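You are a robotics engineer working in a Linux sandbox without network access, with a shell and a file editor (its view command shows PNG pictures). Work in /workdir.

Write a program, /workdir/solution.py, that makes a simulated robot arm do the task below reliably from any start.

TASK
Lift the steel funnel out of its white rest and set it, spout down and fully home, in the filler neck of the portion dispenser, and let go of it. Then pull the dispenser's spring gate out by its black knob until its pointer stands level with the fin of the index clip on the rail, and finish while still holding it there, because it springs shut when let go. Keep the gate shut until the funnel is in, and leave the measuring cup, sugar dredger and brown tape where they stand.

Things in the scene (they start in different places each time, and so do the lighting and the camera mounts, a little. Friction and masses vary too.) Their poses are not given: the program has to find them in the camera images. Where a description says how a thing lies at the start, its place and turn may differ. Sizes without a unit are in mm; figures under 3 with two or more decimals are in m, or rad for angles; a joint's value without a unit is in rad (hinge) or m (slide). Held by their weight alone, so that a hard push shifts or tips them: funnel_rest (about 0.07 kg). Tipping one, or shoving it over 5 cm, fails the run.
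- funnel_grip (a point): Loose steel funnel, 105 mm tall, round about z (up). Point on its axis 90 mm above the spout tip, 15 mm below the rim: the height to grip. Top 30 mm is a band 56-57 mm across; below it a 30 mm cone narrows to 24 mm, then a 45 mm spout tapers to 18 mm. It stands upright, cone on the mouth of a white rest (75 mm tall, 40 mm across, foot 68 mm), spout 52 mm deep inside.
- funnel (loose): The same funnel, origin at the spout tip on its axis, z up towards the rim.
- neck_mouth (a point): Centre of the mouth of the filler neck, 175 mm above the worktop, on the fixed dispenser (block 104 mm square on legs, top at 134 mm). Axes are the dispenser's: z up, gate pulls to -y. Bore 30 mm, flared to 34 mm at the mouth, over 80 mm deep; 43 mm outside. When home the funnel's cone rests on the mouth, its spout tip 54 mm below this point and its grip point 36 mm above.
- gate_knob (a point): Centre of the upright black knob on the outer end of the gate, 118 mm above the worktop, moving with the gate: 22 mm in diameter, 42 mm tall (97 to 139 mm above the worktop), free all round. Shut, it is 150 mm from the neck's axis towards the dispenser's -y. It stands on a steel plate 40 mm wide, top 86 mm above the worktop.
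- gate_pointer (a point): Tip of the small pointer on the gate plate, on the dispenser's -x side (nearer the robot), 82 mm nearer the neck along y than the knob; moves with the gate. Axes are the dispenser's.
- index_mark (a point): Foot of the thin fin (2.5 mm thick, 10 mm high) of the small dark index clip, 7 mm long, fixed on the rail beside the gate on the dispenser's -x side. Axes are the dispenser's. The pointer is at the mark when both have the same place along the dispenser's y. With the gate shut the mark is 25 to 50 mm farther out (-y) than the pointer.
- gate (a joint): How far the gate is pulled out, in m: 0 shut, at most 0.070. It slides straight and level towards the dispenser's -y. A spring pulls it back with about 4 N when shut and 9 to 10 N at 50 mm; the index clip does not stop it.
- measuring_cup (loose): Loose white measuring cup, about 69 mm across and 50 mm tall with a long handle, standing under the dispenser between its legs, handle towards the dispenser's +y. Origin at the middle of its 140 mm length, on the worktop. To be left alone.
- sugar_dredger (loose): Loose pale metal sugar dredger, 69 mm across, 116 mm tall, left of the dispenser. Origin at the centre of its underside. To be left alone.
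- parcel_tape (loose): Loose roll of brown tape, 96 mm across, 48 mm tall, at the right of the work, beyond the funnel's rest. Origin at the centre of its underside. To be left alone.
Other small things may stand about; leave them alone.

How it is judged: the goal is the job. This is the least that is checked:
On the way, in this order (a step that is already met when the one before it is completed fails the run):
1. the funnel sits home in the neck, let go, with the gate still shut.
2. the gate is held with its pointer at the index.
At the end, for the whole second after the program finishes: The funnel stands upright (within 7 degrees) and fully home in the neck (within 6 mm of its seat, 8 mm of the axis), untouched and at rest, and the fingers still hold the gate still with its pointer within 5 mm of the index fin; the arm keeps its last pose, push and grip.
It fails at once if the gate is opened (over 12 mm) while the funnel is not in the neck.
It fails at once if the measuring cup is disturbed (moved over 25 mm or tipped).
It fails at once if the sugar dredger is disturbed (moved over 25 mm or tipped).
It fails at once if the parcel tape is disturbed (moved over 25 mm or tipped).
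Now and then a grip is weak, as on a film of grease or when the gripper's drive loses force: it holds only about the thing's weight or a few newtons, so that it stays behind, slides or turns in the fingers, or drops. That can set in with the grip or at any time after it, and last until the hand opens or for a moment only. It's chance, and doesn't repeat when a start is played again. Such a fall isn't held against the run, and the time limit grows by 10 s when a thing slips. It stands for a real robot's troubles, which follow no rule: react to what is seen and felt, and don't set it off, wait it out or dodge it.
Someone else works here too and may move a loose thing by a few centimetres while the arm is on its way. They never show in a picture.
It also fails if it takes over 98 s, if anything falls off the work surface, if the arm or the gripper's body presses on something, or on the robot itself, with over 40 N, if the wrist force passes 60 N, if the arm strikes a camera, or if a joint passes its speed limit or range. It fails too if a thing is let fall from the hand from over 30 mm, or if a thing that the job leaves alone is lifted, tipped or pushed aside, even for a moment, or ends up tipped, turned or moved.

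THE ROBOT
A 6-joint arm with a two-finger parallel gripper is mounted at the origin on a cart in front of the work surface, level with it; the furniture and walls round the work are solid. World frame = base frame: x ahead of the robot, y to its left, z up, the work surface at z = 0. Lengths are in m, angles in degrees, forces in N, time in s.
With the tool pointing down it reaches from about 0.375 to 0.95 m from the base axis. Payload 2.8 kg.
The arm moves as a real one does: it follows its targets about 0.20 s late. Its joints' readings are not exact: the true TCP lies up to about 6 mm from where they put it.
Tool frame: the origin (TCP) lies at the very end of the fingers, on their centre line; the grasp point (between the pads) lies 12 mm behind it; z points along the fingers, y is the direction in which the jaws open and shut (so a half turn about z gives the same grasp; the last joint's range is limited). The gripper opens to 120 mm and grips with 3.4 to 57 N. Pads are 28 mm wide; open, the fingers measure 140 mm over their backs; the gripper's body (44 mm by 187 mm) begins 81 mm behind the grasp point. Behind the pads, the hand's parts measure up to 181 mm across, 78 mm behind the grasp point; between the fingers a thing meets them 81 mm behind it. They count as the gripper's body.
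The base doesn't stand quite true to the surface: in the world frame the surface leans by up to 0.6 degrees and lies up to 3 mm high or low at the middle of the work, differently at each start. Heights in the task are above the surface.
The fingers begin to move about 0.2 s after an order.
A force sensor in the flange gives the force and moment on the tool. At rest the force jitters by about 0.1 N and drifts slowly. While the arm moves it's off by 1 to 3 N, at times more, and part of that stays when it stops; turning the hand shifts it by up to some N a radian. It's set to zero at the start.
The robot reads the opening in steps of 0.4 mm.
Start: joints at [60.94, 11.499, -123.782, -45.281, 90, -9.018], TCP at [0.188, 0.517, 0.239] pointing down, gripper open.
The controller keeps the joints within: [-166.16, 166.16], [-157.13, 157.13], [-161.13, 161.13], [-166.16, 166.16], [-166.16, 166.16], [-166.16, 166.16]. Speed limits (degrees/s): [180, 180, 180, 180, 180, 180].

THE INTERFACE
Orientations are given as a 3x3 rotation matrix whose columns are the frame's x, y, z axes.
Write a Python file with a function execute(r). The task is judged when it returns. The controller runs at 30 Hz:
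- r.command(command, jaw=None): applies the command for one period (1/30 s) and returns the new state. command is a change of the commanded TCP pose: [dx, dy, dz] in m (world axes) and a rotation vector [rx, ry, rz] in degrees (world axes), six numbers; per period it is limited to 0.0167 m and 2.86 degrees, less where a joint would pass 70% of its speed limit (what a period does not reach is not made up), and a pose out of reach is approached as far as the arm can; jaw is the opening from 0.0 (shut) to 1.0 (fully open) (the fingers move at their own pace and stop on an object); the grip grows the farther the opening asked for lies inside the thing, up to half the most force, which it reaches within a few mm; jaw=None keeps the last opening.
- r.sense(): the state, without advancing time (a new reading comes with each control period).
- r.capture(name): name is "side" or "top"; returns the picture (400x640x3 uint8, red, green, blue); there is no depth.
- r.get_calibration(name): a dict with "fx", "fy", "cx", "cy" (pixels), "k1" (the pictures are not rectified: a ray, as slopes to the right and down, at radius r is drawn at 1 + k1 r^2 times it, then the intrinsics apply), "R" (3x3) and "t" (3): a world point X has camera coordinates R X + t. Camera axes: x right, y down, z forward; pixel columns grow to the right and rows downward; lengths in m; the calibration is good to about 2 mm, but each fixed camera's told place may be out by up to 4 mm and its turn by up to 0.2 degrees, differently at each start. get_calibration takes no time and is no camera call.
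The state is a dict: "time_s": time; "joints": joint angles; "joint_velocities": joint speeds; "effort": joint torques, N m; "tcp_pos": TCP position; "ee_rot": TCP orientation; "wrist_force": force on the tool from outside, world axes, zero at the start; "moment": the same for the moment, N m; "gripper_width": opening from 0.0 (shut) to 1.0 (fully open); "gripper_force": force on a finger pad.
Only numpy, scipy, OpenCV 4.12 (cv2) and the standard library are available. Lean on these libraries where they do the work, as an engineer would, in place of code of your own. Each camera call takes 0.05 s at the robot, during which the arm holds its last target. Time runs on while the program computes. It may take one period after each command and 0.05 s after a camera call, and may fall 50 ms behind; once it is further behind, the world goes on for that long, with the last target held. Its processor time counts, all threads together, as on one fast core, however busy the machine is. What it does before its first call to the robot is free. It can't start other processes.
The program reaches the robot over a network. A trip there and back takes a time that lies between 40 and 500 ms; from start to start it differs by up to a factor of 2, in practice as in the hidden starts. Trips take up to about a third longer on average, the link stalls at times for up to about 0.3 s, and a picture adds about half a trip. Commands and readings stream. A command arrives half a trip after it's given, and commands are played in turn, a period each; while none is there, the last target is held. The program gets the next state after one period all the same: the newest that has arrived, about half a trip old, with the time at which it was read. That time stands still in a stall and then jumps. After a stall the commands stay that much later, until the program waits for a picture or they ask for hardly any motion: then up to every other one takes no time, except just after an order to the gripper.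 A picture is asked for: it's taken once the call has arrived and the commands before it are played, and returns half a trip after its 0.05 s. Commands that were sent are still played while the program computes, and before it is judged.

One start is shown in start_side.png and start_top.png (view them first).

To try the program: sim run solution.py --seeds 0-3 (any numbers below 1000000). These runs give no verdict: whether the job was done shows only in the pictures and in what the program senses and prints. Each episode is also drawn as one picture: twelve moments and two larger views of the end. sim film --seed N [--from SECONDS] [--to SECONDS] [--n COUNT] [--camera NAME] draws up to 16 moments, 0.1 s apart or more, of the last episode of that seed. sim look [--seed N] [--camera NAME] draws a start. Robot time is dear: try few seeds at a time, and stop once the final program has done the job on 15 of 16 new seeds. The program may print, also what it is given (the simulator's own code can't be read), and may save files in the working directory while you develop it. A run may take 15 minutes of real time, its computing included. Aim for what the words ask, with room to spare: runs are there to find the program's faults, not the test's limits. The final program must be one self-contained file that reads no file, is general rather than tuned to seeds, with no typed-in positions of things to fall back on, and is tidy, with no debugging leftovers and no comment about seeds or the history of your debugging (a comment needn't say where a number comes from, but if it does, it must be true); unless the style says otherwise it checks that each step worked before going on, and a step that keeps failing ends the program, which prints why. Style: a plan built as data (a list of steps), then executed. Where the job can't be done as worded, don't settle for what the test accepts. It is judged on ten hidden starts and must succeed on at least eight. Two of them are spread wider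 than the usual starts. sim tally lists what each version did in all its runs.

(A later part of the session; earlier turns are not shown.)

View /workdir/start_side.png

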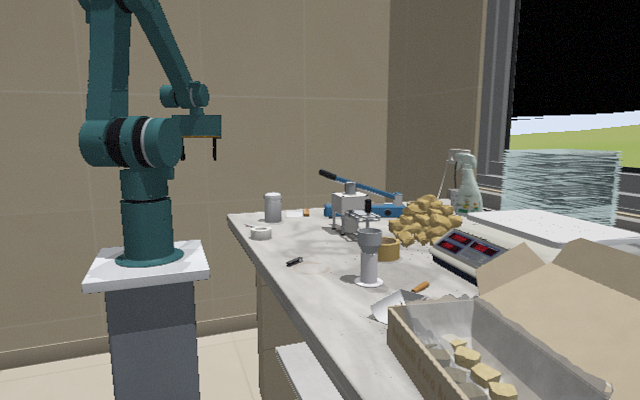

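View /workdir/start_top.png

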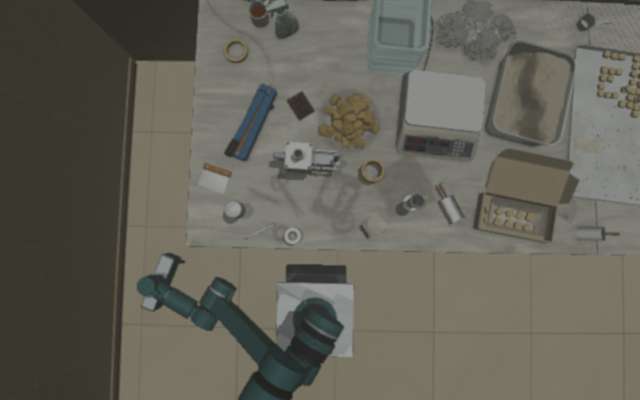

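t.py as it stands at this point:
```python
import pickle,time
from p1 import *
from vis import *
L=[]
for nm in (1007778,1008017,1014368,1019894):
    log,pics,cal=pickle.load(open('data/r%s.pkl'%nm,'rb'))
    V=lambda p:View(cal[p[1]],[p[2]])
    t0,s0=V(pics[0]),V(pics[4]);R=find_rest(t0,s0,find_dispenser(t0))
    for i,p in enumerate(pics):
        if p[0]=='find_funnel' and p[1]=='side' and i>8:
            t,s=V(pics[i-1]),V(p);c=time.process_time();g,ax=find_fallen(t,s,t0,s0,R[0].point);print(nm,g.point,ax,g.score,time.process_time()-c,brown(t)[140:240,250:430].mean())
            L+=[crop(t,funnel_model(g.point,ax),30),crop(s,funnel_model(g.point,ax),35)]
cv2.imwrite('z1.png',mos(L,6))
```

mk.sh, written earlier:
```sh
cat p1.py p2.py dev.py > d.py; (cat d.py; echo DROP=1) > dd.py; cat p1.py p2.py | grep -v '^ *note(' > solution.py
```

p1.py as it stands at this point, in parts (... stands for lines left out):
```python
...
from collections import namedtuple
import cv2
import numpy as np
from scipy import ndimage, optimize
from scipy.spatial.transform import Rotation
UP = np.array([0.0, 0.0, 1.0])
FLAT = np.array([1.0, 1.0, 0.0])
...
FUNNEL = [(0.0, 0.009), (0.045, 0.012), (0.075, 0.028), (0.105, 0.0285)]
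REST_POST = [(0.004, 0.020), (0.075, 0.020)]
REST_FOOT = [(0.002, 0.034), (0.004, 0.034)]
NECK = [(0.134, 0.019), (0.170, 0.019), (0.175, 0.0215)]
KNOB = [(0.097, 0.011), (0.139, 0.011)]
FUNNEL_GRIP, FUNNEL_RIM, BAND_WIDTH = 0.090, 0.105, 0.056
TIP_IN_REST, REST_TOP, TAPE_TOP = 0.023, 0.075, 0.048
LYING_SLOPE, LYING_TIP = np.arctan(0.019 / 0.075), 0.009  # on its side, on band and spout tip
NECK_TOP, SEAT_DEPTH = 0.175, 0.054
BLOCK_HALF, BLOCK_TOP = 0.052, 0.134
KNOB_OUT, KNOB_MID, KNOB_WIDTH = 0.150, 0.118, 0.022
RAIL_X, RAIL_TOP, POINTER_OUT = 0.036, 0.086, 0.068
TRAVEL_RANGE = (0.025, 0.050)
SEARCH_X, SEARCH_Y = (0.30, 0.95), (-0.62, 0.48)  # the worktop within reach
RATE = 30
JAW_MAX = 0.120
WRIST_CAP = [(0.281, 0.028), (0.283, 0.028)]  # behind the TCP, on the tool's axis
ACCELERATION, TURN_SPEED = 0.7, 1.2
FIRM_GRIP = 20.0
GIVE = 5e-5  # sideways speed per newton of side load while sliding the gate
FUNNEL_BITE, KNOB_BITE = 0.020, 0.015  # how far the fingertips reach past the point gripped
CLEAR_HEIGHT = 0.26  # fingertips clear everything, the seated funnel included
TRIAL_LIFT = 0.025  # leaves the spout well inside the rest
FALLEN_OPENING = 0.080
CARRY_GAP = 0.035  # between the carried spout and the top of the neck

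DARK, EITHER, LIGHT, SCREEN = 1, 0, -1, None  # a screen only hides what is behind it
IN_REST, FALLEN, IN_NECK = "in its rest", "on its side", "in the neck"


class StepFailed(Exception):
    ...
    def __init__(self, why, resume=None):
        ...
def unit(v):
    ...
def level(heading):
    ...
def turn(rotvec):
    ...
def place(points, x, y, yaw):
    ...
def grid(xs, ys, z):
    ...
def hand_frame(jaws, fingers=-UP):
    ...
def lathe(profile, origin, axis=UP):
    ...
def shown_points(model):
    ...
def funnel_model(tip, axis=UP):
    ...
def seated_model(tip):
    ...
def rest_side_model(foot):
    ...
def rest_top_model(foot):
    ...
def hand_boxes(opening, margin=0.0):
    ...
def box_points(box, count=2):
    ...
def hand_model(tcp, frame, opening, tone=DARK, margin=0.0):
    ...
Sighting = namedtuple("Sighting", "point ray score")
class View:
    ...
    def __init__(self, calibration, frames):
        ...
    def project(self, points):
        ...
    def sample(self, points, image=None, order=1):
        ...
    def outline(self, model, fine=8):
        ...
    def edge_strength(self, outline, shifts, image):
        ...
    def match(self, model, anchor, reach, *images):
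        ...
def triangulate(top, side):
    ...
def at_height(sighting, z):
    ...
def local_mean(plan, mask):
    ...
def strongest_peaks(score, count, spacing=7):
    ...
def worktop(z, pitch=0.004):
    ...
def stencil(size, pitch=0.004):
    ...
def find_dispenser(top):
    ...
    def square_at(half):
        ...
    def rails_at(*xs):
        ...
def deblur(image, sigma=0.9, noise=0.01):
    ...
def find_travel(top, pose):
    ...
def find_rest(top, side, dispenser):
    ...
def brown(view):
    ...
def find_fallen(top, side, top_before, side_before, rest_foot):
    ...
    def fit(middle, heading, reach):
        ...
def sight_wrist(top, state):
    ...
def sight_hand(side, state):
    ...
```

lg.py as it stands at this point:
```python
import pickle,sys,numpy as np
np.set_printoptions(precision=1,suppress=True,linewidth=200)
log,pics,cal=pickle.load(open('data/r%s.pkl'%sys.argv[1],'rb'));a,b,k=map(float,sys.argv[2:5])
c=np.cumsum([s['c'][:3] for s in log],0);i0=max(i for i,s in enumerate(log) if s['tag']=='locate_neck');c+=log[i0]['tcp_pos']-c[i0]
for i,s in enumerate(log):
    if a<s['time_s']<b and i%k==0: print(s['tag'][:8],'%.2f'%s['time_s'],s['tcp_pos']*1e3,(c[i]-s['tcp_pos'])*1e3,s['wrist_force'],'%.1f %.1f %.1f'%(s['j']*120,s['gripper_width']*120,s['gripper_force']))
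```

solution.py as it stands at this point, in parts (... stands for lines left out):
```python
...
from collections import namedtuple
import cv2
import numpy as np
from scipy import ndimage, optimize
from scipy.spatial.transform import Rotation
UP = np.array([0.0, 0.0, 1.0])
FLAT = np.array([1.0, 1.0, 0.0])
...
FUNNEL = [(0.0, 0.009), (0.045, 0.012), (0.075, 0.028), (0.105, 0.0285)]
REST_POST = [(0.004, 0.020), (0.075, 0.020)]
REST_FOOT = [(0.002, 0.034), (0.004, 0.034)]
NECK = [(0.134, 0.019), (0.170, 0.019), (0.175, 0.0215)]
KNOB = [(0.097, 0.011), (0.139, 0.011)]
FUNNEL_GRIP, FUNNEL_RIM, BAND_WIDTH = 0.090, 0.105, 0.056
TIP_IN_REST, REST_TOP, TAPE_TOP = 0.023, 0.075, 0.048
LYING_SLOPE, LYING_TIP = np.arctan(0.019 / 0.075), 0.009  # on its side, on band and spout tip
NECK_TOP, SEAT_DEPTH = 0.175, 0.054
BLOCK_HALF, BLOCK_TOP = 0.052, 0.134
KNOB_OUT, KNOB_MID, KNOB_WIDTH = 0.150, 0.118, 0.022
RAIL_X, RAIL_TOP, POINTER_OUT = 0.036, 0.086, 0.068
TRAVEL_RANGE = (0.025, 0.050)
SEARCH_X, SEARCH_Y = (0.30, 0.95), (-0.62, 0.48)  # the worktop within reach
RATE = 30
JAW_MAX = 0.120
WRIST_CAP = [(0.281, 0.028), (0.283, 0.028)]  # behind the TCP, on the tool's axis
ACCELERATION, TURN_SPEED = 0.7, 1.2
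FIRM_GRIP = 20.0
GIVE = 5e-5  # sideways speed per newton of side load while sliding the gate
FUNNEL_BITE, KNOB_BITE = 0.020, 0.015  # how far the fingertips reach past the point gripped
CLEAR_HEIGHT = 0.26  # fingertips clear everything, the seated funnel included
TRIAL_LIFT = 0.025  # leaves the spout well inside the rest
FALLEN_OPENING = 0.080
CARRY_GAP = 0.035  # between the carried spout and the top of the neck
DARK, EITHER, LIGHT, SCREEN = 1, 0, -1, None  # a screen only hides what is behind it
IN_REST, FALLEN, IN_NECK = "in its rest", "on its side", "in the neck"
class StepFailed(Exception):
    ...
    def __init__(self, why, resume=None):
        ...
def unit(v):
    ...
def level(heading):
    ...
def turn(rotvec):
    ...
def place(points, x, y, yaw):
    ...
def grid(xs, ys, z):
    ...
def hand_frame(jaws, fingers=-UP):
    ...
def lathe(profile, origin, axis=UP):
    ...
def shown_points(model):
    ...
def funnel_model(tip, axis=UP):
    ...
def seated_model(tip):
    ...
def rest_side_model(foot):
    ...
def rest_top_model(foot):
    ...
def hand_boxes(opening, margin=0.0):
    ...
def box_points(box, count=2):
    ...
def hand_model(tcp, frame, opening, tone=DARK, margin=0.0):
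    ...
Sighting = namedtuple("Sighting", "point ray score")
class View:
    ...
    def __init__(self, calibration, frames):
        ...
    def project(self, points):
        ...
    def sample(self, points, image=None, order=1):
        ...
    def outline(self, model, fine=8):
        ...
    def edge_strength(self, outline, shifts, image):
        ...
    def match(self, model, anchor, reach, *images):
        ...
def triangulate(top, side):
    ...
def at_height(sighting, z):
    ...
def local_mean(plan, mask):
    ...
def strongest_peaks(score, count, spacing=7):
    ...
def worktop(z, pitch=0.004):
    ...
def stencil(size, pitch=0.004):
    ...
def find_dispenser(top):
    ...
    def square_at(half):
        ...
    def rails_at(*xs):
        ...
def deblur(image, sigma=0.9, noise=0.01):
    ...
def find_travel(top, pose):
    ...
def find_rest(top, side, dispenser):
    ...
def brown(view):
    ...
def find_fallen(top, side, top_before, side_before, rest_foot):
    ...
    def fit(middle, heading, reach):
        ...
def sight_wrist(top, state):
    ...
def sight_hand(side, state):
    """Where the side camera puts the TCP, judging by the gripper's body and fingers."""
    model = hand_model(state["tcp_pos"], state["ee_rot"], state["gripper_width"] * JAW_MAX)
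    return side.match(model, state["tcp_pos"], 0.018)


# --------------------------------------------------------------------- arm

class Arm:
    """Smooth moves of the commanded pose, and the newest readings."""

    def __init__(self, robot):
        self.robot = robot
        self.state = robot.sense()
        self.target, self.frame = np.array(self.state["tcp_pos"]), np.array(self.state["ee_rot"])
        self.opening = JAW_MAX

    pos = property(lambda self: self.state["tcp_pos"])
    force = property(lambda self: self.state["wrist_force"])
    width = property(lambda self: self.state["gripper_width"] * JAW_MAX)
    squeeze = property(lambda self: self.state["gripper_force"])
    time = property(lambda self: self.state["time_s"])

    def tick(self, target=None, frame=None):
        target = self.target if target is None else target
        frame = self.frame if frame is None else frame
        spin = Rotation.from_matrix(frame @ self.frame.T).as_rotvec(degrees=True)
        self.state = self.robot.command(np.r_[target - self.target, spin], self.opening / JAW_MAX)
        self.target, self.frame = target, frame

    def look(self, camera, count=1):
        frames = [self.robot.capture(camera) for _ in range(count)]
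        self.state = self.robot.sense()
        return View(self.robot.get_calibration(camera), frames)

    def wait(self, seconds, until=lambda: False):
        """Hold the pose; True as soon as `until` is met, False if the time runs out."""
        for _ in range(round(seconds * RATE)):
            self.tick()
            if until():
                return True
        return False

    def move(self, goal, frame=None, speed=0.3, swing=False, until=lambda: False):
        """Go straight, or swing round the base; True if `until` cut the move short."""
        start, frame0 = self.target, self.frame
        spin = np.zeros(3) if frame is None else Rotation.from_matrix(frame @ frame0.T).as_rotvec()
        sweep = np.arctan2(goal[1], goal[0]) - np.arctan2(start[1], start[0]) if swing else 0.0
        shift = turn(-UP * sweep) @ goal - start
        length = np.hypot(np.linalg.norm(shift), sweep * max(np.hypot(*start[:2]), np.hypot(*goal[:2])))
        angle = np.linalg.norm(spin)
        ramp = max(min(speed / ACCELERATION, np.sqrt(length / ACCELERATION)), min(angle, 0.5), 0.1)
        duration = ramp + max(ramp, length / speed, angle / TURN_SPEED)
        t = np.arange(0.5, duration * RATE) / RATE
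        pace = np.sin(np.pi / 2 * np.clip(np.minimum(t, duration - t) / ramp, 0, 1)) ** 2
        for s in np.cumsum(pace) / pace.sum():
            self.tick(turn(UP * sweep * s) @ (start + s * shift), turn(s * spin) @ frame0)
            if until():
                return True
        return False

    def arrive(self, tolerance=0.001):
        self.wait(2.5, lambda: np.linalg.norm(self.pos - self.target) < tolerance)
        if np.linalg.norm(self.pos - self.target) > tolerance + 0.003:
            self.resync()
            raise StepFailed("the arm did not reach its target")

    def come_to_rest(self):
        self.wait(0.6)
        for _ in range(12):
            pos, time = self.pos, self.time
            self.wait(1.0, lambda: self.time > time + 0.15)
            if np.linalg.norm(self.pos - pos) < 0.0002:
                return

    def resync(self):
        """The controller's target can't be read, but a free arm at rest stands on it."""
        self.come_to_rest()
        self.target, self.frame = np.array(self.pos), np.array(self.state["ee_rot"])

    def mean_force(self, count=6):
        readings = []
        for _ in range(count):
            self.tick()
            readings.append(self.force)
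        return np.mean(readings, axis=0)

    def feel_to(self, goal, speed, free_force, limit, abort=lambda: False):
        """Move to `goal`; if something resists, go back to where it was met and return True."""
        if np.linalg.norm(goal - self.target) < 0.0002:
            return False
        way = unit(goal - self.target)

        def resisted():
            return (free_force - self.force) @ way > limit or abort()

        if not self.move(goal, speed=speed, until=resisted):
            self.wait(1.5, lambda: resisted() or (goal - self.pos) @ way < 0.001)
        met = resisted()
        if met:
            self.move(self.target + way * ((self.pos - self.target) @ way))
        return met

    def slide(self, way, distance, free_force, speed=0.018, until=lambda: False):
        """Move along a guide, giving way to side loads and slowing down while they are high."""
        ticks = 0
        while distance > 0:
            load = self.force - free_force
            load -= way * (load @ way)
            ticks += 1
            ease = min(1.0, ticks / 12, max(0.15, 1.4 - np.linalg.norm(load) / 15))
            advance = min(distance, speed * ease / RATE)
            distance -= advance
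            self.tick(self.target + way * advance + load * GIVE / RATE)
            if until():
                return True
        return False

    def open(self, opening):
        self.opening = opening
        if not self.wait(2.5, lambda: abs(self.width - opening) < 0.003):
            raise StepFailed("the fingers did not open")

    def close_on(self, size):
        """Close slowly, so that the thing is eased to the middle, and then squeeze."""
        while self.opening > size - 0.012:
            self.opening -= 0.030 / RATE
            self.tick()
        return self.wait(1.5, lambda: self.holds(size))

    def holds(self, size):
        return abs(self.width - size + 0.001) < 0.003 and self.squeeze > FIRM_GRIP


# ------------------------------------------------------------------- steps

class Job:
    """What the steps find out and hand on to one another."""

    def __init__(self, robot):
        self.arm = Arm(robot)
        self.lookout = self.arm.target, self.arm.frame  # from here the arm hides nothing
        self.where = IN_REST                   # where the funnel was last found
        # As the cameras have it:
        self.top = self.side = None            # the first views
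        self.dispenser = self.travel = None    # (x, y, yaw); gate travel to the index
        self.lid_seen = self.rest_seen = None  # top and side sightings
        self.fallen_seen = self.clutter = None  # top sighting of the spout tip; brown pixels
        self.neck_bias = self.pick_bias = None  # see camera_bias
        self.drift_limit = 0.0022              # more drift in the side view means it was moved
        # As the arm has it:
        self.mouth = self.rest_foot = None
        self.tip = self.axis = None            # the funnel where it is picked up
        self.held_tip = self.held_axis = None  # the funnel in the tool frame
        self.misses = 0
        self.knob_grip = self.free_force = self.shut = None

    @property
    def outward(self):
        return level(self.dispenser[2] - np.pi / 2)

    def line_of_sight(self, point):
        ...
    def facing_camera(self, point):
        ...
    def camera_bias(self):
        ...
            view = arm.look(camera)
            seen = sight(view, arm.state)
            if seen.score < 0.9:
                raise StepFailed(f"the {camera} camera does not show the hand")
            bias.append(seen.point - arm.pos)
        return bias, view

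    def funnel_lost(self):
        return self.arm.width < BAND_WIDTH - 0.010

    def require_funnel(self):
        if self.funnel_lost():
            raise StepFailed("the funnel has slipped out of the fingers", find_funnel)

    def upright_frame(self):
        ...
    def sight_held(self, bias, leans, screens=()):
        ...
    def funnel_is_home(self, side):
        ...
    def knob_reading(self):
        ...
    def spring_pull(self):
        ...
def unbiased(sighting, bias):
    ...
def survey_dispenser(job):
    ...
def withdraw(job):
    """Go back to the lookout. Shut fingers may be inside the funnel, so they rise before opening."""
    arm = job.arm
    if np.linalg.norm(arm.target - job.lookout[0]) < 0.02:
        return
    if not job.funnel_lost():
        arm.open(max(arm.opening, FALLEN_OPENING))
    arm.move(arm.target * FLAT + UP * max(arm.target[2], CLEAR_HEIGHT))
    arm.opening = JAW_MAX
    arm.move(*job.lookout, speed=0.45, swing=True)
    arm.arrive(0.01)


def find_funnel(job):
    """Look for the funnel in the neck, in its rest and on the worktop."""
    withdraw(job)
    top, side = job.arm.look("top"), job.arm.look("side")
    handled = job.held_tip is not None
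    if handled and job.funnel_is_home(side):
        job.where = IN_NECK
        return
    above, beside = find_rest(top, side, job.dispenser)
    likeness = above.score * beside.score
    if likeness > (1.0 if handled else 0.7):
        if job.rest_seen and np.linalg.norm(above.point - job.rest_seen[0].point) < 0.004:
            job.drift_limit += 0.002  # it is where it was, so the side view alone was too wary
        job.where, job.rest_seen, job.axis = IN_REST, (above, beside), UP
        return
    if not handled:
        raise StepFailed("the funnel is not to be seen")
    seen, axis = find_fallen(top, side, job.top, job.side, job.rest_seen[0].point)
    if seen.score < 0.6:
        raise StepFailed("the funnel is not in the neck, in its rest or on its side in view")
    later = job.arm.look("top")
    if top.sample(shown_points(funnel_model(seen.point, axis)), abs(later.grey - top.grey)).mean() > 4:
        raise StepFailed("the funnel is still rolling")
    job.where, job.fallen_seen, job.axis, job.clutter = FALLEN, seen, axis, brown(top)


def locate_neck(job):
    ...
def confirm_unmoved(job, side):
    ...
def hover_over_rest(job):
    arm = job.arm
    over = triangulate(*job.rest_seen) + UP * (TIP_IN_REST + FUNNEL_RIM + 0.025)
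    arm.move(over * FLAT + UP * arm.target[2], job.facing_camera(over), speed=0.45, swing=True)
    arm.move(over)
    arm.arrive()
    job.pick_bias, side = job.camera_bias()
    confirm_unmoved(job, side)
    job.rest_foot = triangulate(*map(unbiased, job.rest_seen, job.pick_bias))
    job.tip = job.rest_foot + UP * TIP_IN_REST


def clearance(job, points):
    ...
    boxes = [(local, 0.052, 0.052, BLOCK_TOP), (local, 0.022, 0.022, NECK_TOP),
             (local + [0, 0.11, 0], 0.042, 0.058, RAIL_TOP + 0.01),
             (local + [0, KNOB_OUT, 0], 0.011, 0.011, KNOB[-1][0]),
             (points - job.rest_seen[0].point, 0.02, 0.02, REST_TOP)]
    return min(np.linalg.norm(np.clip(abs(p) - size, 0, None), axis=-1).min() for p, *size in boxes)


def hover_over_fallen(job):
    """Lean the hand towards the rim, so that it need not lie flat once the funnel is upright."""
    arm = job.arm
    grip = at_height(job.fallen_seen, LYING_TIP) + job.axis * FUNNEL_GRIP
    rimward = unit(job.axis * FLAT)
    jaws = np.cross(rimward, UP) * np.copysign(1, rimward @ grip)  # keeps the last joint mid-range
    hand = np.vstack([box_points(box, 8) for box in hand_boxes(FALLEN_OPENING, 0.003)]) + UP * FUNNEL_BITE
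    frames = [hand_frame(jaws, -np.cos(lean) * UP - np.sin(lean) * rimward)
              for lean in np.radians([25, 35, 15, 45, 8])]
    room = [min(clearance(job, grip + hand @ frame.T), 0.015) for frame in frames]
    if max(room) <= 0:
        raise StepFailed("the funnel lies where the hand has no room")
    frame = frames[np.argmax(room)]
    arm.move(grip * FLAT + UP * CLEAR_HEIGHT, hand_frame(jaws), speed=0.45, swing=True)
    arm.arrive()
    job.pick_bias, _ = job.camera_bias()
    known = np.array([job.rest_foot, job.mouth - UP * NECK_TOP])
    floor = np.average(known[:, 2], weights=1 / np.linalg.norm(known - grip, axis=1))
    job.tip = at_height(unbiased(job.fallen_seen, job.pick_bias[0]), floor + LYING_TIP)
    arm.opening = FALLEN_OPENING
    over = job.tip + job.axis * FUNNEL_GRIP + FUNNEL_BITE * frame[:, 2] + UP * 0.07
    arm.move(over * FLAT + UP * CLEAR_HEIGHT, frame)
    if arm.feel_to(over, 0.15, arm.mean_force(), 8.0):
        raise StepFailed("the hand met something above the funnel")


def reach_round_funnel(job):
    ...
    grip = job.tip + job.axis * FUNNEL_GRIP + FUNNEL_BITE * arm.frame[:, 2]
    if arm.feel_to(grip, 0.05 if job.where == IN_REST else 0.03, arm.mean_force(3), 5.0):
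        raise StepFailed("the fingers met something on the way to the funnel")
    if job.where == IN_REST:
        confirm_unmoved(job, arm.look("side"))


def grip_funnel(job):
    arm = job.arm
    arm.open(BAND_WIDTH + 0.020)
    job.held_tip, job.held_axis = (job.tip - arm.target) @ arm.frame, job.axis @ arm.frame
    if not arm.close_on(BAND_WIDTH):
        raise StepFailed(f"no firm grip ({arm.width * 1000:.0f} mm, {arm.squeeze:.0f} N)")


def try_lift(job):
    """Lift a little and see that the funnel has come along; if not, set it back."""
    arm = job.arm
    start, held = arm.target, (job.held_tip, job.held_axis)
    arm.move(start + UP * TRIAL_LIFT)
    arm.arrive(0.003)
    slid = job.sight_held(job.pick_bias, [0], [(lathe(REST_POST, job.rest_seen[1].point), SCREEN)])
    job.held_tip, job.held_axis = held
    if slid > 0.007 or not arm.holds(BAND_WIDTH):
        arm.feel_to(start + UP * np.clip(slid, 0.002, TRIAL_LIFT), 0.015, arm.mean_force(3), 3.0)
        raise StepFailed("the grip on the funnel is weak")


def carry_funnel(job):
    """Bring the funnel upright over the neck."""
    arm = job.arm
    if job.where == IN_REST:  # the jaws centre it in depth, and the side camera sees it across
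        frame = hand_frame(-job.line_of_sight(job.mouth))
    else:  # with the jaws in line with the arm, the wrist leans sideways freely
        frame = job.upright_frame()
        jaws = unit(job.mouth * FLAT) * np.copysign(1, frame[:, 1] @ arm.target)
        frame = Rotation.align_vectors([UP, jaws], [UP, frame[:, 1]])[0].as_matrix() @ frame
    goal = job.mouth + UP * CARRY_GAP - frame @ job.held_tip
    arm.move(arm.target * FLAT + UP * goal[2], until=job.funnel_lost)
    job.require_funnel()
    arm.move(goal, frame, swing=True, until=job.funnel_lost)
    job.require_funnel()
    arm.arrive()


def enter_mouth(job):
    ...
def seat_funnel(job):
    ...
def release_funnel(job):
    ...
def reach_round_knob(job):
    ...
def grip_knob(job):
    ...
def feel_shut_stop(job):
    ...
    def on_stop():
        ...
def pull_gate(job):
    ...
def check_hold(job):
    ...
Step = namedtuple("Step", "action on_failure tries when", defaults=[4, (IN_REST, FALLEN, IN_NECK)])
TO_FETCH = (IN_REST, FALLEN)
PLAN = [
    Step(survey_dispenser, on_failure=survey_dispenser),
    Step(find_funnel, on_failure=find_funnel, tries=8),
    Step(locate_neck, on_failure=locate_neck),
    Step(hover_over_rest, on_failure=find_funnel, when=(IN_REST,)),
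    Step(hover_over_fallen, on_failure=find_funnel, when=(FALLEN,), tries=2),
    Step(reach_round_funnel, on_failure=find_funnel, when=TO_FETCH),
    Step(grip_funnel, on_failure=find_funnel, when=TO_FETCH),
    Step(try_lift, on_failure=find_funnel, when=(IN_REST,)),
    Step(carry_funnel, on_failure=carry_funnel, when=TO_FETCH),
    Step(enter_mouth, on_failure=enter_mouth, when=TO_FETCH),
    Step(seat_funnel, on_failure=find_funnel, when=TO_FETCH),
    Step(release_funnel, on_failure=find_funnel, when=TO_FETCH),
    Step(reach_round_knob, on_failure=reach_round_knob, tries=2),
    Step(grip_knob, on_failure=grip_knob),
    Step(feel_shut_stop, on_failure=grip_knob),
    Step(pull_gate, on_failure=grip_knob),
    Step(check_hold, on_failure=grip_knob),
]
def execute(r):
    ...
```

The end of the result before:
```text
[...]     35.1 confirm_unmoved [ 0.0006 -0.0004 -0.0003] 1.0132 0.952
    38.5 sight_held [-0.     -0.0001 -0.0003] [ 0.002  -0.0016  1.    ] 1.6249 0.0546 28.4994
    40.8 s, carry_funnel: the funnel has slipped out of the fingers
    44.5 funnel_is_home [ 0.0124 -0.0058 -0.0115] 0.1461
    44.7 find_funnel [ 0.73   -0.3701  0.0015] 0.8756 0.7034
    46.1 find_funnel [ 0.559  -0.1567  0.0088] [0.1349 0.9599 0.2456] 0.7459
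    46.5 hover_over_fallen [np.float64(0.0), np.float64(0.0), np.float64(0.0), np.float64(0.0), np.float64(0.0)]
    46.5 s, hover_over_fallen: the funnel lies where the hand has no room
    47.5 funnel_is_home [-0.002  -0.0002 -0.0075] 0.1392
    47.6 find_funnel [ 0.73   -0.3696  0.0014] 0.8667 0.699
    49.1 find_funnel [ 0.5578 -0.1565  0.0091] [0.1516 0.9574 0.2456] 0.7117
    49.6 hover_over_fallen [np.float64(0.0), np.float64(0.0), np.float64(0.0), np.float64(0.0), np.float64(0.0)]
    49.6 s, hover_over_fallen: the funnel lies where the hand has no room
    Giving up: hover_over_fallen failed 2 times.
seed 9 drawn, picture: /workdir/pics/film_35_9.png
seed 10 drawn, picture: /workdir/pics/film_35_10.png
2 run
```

```bash
cd /workdir; sed -i 's/for nm in (.*/for nm in (1011655,1004311,1019894):/' t.py; python3 t.py; python3 lg.py 1004311 16.8 21.5 3
```

View /workdir/z1.png

```text
1011655 [ 0.5526 -0.1471  0.0091] [0.3631 0.8988 0.2456] 1.7187868 2.628665596 0.0205
1011655 [ 0.5526 -0.1471  0.0091] [0.3631 0.8988 0.2456] 1.7264806 2.637278212 0.020222222
1004311 [ 0.5661 -0.301   0.0079] [-0.3943  0.8856  0.2456] 0.010211566 3.104268211000001 0.01738889
1004311 [ 0.559  -0.1567  0.0088] [0.1349 0.9599 0.2456] 0.74683166 2.495402394000001 0.0175
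1004311 [ 0.5578 -0.1565  0.0092] [0.1516 0.9574 0.2456] 0.71534884 2.474131021 0.017555555
1019894 [ 0.5476 -0.2889  0.009 ] [-0.2509  0.9363  0.2456] 1.0105646 2.801924926999998 0.009833333
grip_fun 16.92 [ 580.5 -271.5   88.2] [0.  0.1 0.1] [ 0.   0.3 -0.3] 51.0 67.3 0.0
grip_fun 16.99 [ 580.5 -271.5   88.2] [0.  0.1 0. ] [ 0.2 -0.1  0. ] 48.0 65.0 0.0
grip_fun 17.11 [ 580.5 -271.5   88.2] [0.  0.1 0.1] [0.1 0.3 0.1] 45.0 61.7 0.0
grip_fun 17.22 [ 580.6 -271.5   88.2] [-0.1  0.1 -0. ] [0.3 0.5 0.5] 44.0 58.3 0.3
grip_fun 17.32 [ 580.8 -271.6   88.4] [-0.2  0.2 -0.2] [0.6 0.2 1.4] 44.0 56.4 28.5
try_lift 17.40 [ 580.8 -271.6   88.5] [-0.2  0.2  2.4] [ 0.6 -0.2  0.9] 44.0 56.4 28.5
try_lift 17.51 [ 580.5 -271.5   88.1] [ 0.   0.1 14. ] [ 0.2  0.1 -0. ] 44.0 54.9 20.2
try_lift 17.62 [ 580.6 -271.5   88.2] [-0.   0.1 23.7] [-0.1 -0.2 -0.3] 44.0 54.9 18.3
try_lift 17.72 [ 580.6 -271.5   88.2] [-0.   0.1 25. ] [-0.2  0.1 -0.2] 44.0 54.9 18.3
try_lift 17.79 [ 580.6 -271.5   88.2] [-0.   0.1 25. ] [-0.1  0.  -0. ] 44.0 54.9 18.3
try_lift 17.92 [ 579.5 -270.9   89. ] [ 1.  -0.5 24.2] [ 0.4 -1.2 -2.7] 44.0 54.9 18.3
try_lift 18.02 [ 579.6 -270.8   98.5] [ 0.9 -0.6 14.7] [-0.1  0.7 -0.5] 44.0 54.9 18.3
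try_lift 18.12 [ 580.2 -271.2  107.7] [ 0.3 -0.2  5.5] [-0.6  0.1 -0.7] 44.0 54.9 18.3
try_lift 18.18 [ 579.8 -271.   109.9] [ 0.8 -0.4  3.3] [-0.  -0.1 -0.3] 44.0 54.9 18.3
try_lift 18.79 [ 579.6 -270.9  112.3] [ 0.9 -0.5  0.9] [-0.8 -0.1 -0.7] 44.0 54.9 18.3
try_lift 18.91 [ 580.1 -271.2  112.8] [ 0.4 -0.2  0.1] [-1.   0.5 -0.4] 44.0 54.9 18.3
try_lift 18.98 [ 580.2 -271.3  112.9] [ 0.4 -0.1 -1.4] [-1.1  0.4 -0.8] 44.0 54.9 18.3
try_lift 19.11 [ 580.3 -271.3  113. ] [ 0.2 -0.1 -3. ] [-0.8  0.1 -0.5] 44.0 54.9 18.3
try_lift 19.20 [ 580.4 -271.4  113.1] [ 0.2 -0.  -4.6] [-0.7  0.4 -0.8] 44.0 54.9 18.3
try_lift 19.30 [ 580.4 -271.4  113.1] [ 0.1 -0.  -6.1] [-0.7  0.4 -0.4] 44.0 54.9 18.3
try_lift 19.39 [ 580.4 -271.4  113.1] [ 0.2  0.  -7.6] [-0.6  0.4 -0.5] 44.0 54.9 18.3
try_lift 19.51 [ 580.4 -271.4  113.1] [ 0.1 -0.  -9.1] [-0.7  0.1 -0.3] 44.0 54.9 18.3
try_lift 19.57 [ 580.4 -271.4  113. ] [  0.1   0.  -10.5] [-0.9  0.  -0.7] 44.0 54.9 18.3
try_lift 19.69 [ 580.8 -271.7  110.7] [-0.2  0.3 -9.7] [ 0.4  0.4 -0.4] 44.0 54.9 18.3
try_lift 19.79 [ 580.8 -271.6  108.3] [-0.3  0.2 -8.8] [-0.8  0.3 -0.2] 44.0 54.9 18.3
try_lift 19.89 [ 580.9 -271.7  106.2] [-0.3  0.3 -8.3] [-0.5  0.2 -0.4] 44.0 54.9 18.3
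try_lift 19.98 [ 580.9 -271.8  104.8] [-0.4  0.4 -8.3] [-0.5 -0.3  0.2] 44.0 54.9 18.3
try_lift 20.10 [ 581.1 -271.8  103. ] [-0.5  0.4 -8.1] [-0.   0.4 -0.4] 44.0 54.9 18.3
try_lift 20.21 [ 581.1 -271.8  101.5] [-0.6  0.5 -8.1] [ 0.  -0.2  0.8] 44.0 54.9 18.3
try_lift 20.28 [ 581.2 -271.9  100.5] [-0.6  0.5 -8.5] [0.3 0.6 0. ] 44.0 54.9 18.3
try_lift 20.40 [ 581.3 -272.    98.7] [-0.7  0.6 -8.2] [-0.2  0.2 -0.1] 44.0 54.9 18.3
try_lift 20.51 [ 581.3 -272.    97.2] [-0.8  0.6 -7. ] [0.6 0.3 0.6] 44.0 54.9 18.3
try_lift 20.61 [ 581.4 -272.    95.7] [-0.8  0.6 -5.5] [-0.3 -0.2  0.3] 44.0 54.9 18.3
try_lift 20.70 [ 581.4 -272.    94.3] [-0.8  0.6 -4.1] [-0.2  0.1 -0. ] 44.0 54.9 18.3
try_lift 20.81 [ 581.4 -272.    92.7] [-0.9  0.6 -2.5] [-0.1 -0.1 -0.4] 44.0 54.9 18.3
try_lift 20.89 [ 581.1 -272.3   91.6] [-0.6  0.9 -1.4] [-0.2 -0.4  0.1] 44.0 54.9 18.3
find_fun 21.00 [ 580.5 -271.9   90.5] [ 0.1  0.5 -0.2] [-0.2  0.2 -0.1] 80.0 54.9 18.3
find_fun 21.10 [ 580.5 -272.    90.4] [ 0.1  0.6 -0.2] [-0.4 -0.1  0.1] 80.0 54.9 18.3
find_fun 21.20 [ 580.4 -271.9   90.3] [ 0.1  0.5 -0.1] [-0.4 -0.2  0. ] 80.0 54.9 18.3
find_fun 21.31 [ 580.4 -271.9   90.3] [ 0.2  0.5 -0. ] [-0.2 -0.1 -0.3] 80.0 54.9 18.3
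find_fun 21.38 [ 580.4 -271.9   90.2] [ 0.2  0.5 -0. ] [-0.3 -0.3 -0.2] 80.0 54.9 18.3
```

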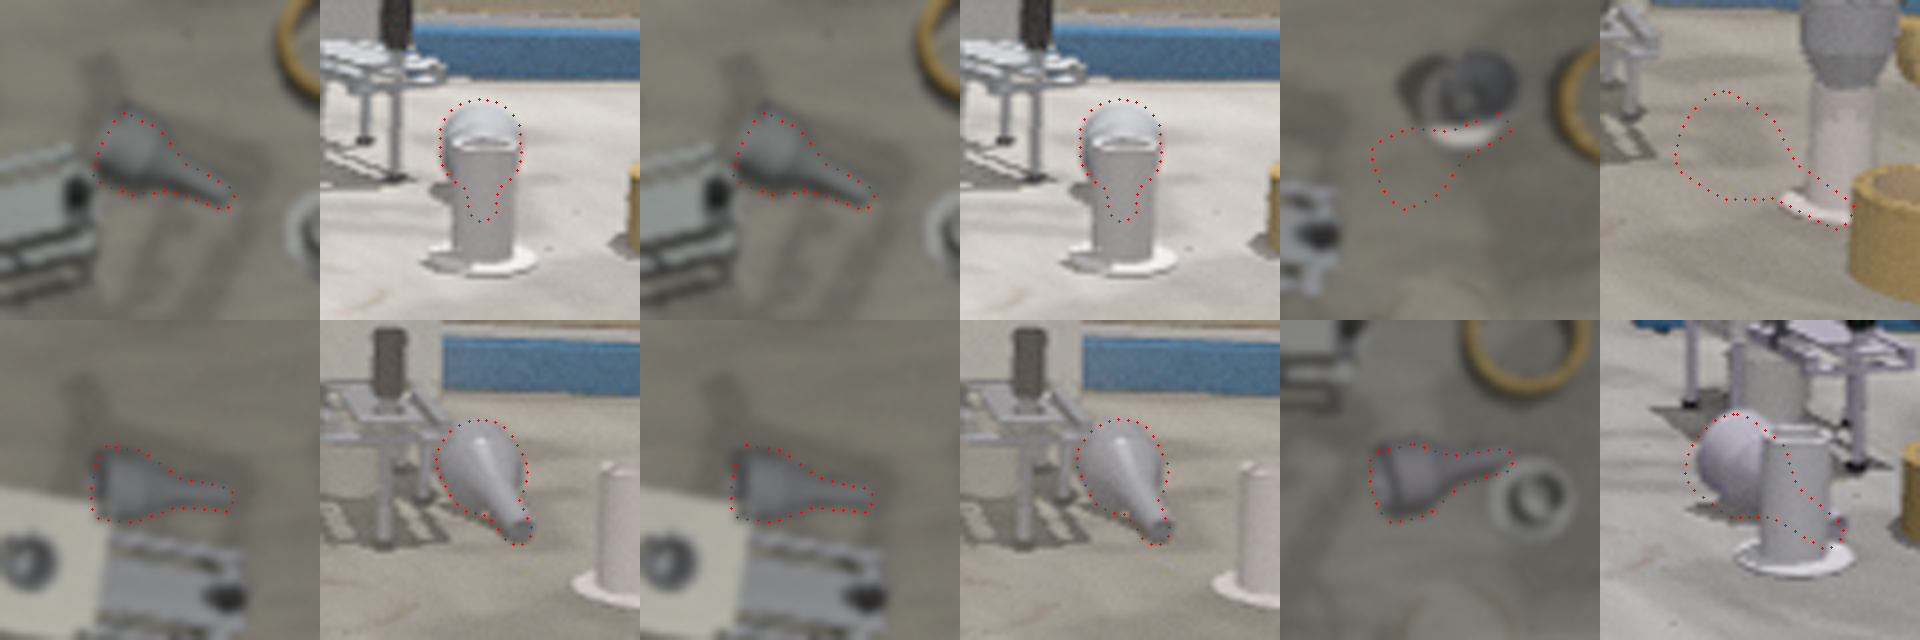

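```bash
cd /workdir; python3 - <<'E'
def rep(s,a,b):
    assert s.count(a)==1,a
    return s.replace(a,b)
s=open('p2.py').read()
a=s.index("def hover_over_fallen");b=s.index("def grip_funnel")
s=s[:a]+'''def fallen_grasps(grip, axis):
    """Ways to take the lying funnel, best first.

    The hand leans towards the rim, so that it need not lie flat once the
    funnel is upright, and may roll about the funnel's axis to keep clear.
    """
    rimward = unit(axis * FLAT)
    jaws = np.cross(rimward, UP) * np.copysign(1, rimward @ grip)  # keeps the last joint mid-range
    for roll, bite in ((0, FUNNEL_BITE), (12, 0.011), (-12, 0.011), (21, 0.005), (-21, 0.005)):
        rolled = turn(axis * np.radians(roll))
        for lean in np.radians([25, 35, 15, 45, 8]):
            frame = rolled @ hand_frame(jaws, -np.cos(lean) * UP - np.sin(lean) * rimward)
            yield Grasp(frame, bite, rolled @ UP)


def room_for(job, grip, grasp):
    """Clearance of the open hand on its way to a grasp, up to what counts as plenty."""
    hand = np.vstack([box_points(box, 10) for box in hand_boxes(FALLEN_OPENING, 0.002)])
    hand = grip + (hand + UP * grasp.bite) @ grasp.frame.T
    if hand[:, 2].min() < 0.001:
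        return 0.0
    way = [grasp.rise * d for d in np.linspace(0, FALLEN_RISE, 5)]
    way += [way[-1] + UP * h for h in (0.03, 0.06)]
    return min(clearance(job, np.vstack([hand + shift for shift in way])), 0.012)


def hover_over_fallen(job):
    arm = job.arm
    grip = at_height(job.fallen_seen, LYING_TIP) + job.axis * FUNNEL_GRIP
    grasp = max(fallen_grasps(grip, job.axis), key=lambda g: room_for(job, grip, g))
    note(room_for(job, grip, grasp), grasp.bite, grasp.frame[:, 2])
    if room_for(job, grip, grasp) < 0.002:
        raise StepFailed("the funnel lies where the hand has no room")
    arm.move(grip * FLAT + UP * CLEAR_HEIGHT, hand_frame(unit(grasp.frame[:, 1] * FLAT)),
             speed=0.45, swing=True)
    arm.arrive()
    job.pick_bias, _ = job.camera_bias()
    known = np.array([job.rest_foot, job.mouth - UP * NECK_TOP])
    floor = np.average(known[:, 2], weights=1 / np.linalg.norm(known - grip, axis=1))
    job.tip = at_height(unbiased(job.fallen_seen, job.pick_bias[0]), floor + LYING_TIP)
    job.grasp = grasp
    arm.opening = FALLEN_OPENING
    over = job.grasp_target() + grasp.rise * FALLEN_RISE
    arm.move(over * FLAT + UP * CLEAR_HEIGHT, grasp.frame)
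    if arm.feel_to(over, 0.15, arm.mean_force(), 8.0):
        raise StepFailed("the hand met something above the funnel")


def reach_round_funnel(job):
    arm = job.arm
    if arm.feel_to(job.grasp_target(), 0.05 if job.where == IN_REST else 0.03, arm.mean_force(3), 5.0):
        raise StepFailed("the fingers met something on the way to the funnel")
    if job.where == IN_REST:
        confirm_unmoved(job, arm.look("side"))


'''+s[b:]
s=rep(s,"class Job:",'''Grasp = namedtuple("Grasp", "frame bite rise")  # rise: the direction in which the hand leaves


class Job:''')
s=rep(s,"    job.tip = job.rest_foot + UP * TIP_IN_REST\n","    job.tip = job.rest_foot + UP * TIP_IN_REST\n    job.grasp = Grasp(arm.frame, FUNNEL_BITE, UP)\n")
s=rep(s,"    def funnel_lost(self):",'''    def grasp_target(self):
        return self.tip + self.axis * FUNNEL_GRIP + self.grasp.bite * self.grasp.frame[:, 2]

    def rise_to(self, height, until=lambda: False):
        """Go straight up, after leaving a slanted grasp the way the hand came."""
        arm = self.arm
        if self.grasp and self.grasp.rise[2] < 0.999:
            below = (self.grasp_target() - arm.target)[2] / self.grasp.rise[2] + FALLEN_RISE
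            if below > 0:
                arm.move(arm.target + self.grasp.rise * below)
        arm.move(arm.target * FLAT + UP * height, until=until)

    def funnel_lost(self):''')
s=rep(s,"    arm.move(arm.target * FLAT + UP * max(arm.target[2], CLEAR_HEIGHT))","    job.rise_to(max(arm.target[2], CLEAR_HEIGHT))")
s=rep(s,"    arm.move(arm.target * FLAT + UP * goal[2], until=job.funnel_lost)","    job.rise_to(goal[2], until=job.funnel_lost)")
s=rep(s,'''        raise StepFailed("the grip on the funnel is weak")''','''        arm.open(JAW_MAX)
        raise StepFailed("the grip on the funnel is weak", reach_round_funnel)''')
a=s.index("        self.lookout = ");b=s.index("    @property\n    def outward")
s=s[:a]+'''        self.lookout = self.arm.target, self.arm.frame  # from here the arm hides nothing
        self.where = IN_REST                    # where the funnel was last found
        self.misses = 0                         # times the spout has missed the mouth
        self.free_force = None                  # wrist force just before a contact
        # As the cameras have it:
        self.top = self.side = None             # the first views
        self.dispenser = self.travel = None     # (x, y, yaw); gate travel to the index
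        self.lid_seen = self.rest_seen = None   # top and side sightings
        self.fallen_seen = self.clutter = None  # top sighting of the spout tip; brown pixels
        self.neck_bias = self.pick_bias = None  # see camera_bias
        self.drift_limit = 0.0022               # a larger shift in the side view is a moved rest
        # As the arm has it:
        self.mouth = self.rest_foot = None
        self.tip = self.axis = self.grasp = None  # the funnel where it is picked up
        self.held_tip = self.held_axis = None   # the funnel in the tool frame
        self.knob_grip = self.shut = None       # TCP target at the knob; knob reading when shut

'''+s[b:]
s=rep(s,"    if seen.score < 0.6:\n        raise StepFailed(\"the funnel is not in","    if seen.score < 0.5:\n        raise StepFailed(\"the funnel is not in")
s=rep(s,"(1.0 if handled else 0.7)","(0.9 if handled else 0.7)")
open('p2.py','w').write(s)
s=open('p1.py').read()
s=rep(s,"FALLEN_OPENING = 0.080","FALLEN_OPENING, FALLEN_RISE = 0.080, 0.07  # jaw opening and last approach for a lying funnel")
open('p1.py','w').write(s)
E
sh mk.sh; cat > t3.py <<'E'
from d import *
import time
for nm in (1011655,1004311,1019894,1007778,1008017):
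    log,pics,cal=pickle.load(open('data/r%s.pkl'%nm,'rb'))
    V=lambda p:View(cal[p[1]],[p[2]])
    class J:pass
    j=J();j.top=V(pics[0]);s0=V(pics[4]);j.dispenser=find_dispenser(j.top);j.rest_seen=find_rest(j.top,s0,j.dispenser)
    i=max(i for i,p in enumerate(pics) if p[:2]==('find_funnel','side'));t,s=V(pics[i-1]),V(pics[i]);g,ax=find_fallen(t,s,j.top,s0,j.rest_seen[0].point);j.clutter=brown(t)
    grip=g.point+ax*.09;c=time.process_time();print(nm,[round(room_for(j,grip,q)*1e3) for q in fallen_grasps(grip,ax)],time.process_time()-c)
E
python3 t3.py; sim run dd.py --seeds 9-10 | grep -v -e camera_bias -e confirm_un
```

```text
1011655 [0, 0, 0, 0, 0, 0, 0, 0, 0, 0, 0, 0, 0, 0, 0, 0, 0, 0, 0, 0, 0, 0, 0, 0, 0] 0.12789014099999996
1004311 [0, 0, 0, 0, 0, 0, 0, 0, 0, 0, 0, 0, 0, 0, 0, 0, 0, 0, 0, 0, 0, 0, 0, 0, 0] 0.16130387499999976
1019894 [0, 0, 3, 0, 8, 0, 0, 0, 0, 0, 12, 12, 12, 5, 12, 0, 0, 0, 0, 0, 12, 12, 12, 0, 12] 0.11795240300000032
1007778 [12, 12, 12, 12, 12, 12, 12, 12, 12, 12, 12, 12, 12, 12, 12, 12, 12, 12, 0, 12, 12, 12, 12, 0, 12] 0.13697028099999997
1008017 [12, 12, 11, 12, 11, 12, 12, 12, 12, 12, 0, 3, 0, 12, 0, 12, 0, 12, 0, 12, 0, 0, 0, 0, 0] 0.15487986699999823
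seed 9: ran (32.92 s, 4.42 s of it while the program computed)
  peaks (forces smoothed over 0.04 s; joint_speed as a share of its limit): {'wrist_N': 2.16, 'joint_speed': 0.54}
  printed:
    data/r1011655.pkl
    3.5 survey_dispenser [0.5098 0.1197 0.2431] 0.028 [-0.0076  0.0021 -0.0022] 1.7207
    4.6 find_funnel [ 0.529  -0.224   0.0001] 1.1553 1.4523
    8.7 locate_neck [0.5036 0.1177 0.1685] [0.0006 0.0003 0.0354]
    18.6 sight_held [-0.0011 -0.0001 -0.0024] [ 0.0002 -0.0006  1.    ] 1.7775 0.0561 28.4868
    20.8 s, carry_funnel: the funnel has slipped out of the fingers
    24.4 funnel_is_home [ 0.0137 -0.0048 -0.0038] 0.1448
    24.5 find_funnel [ 0.6719 -0.2293 -0.002 ] 0.9753 0.6845
    26.1 find_funnel [ 0.5528 -0.1484  0.0091] [0.3315 0.9109 0.2456] 1.8652
    26.7 hover_over_fallen 0.0 0.02 [-0.1445 -0.3971 -0.9063]
    26.6 s, hover_over_fallen: the funnel lies where the hand has no room
    27.6 funnel_is_home [-0.0051  0.0011 -0.0044] 0.14
    27.8 find_funnel [ 0.6908  0.3435 -0.0019] 0.8526 0.8348
    29.3 find_funnel [ 0.5528 -0.1484  0.0091] [0.3315 0.9109 0.2456] 1.8386
    29.9 hover_over_fallen 0.0 0.02 [-0.1445 -0.3971 -0.9063]
    29.8 s, hover_over_fallen: the funnel lies where the hand has no room
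    Giving up: hover_over_fallen failed 2 times.
seed 10: ran (34.04 s, 5.29 s of it while the program computed)
  peaks (forces smoothed over 0.04 s; joint_speed as a share of its limit): {'wrist_N': 2.1, 'joint_speed': 0.49}
  printed:
    data/r1004311.pkl
    3.5 survey_dispenser [ 0.5037  0.0008 -0.2037] 0.0475 [-0.0014  0.0008  0.0023] 1.2903
    4.6 find_funnel [ 0.5834 -0.269   0.0001] 1.2418 0.9187
    9.1 locate_neck [ 0.501  -0.0024  0.1717] [-0.0004  0.0002  0.0379]
    18.8 sight_held [-0.0011 -0.0002 -0.0036] [ 0.0012 -0.0007  1.    ] 1.6032 0.0564 28.4932
    21.1 s, carry_funnel: the funnel has slipped out of the fingers
    24.8 funnel_is_home [0.001  0.0011 0.0121] 0.131
    25.0 find_funnel [ 0.73   -0.3696  0.0014] 0.8737 0.7054
    26.7 find_funnel [ 0.5739 -0.1617  0.0089] [-0.1181  0.9622  0.2456] 0.7945
    27.2 hover_over_fallen 0.0 0.02 [ 0.0515 -0.4195 -0.9063]
    27.2 s, hover_over_fallen: the funnel lies where the hand has no room
    28.2 funnel_is_home [ 0.0065 -0.0035 -0.0104] 0.1537
    28.4 find_funnel [ 0.7301 -0.3681  0.0012] 0.8705 0.6953
    30.6 find_funnel [ 0.5733 -0.1622  0.0089] [-0.1181  0.9622  0.2456] 0.7948
    31.1 hover_over_fallen 0.0 0.02 [ 0.0515 -0.4195 -0.9063]
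    31.1 s, hover_over_fallen: the funnel lies where the hand has no room
    Giving up: hover_over_fallen failed 2 times.
seed 9 drawn, picture: /workdir/pics/film_37_9.png
seed 10 drawn, picture: /workdir/pics/film_37_10.png
2 run
```

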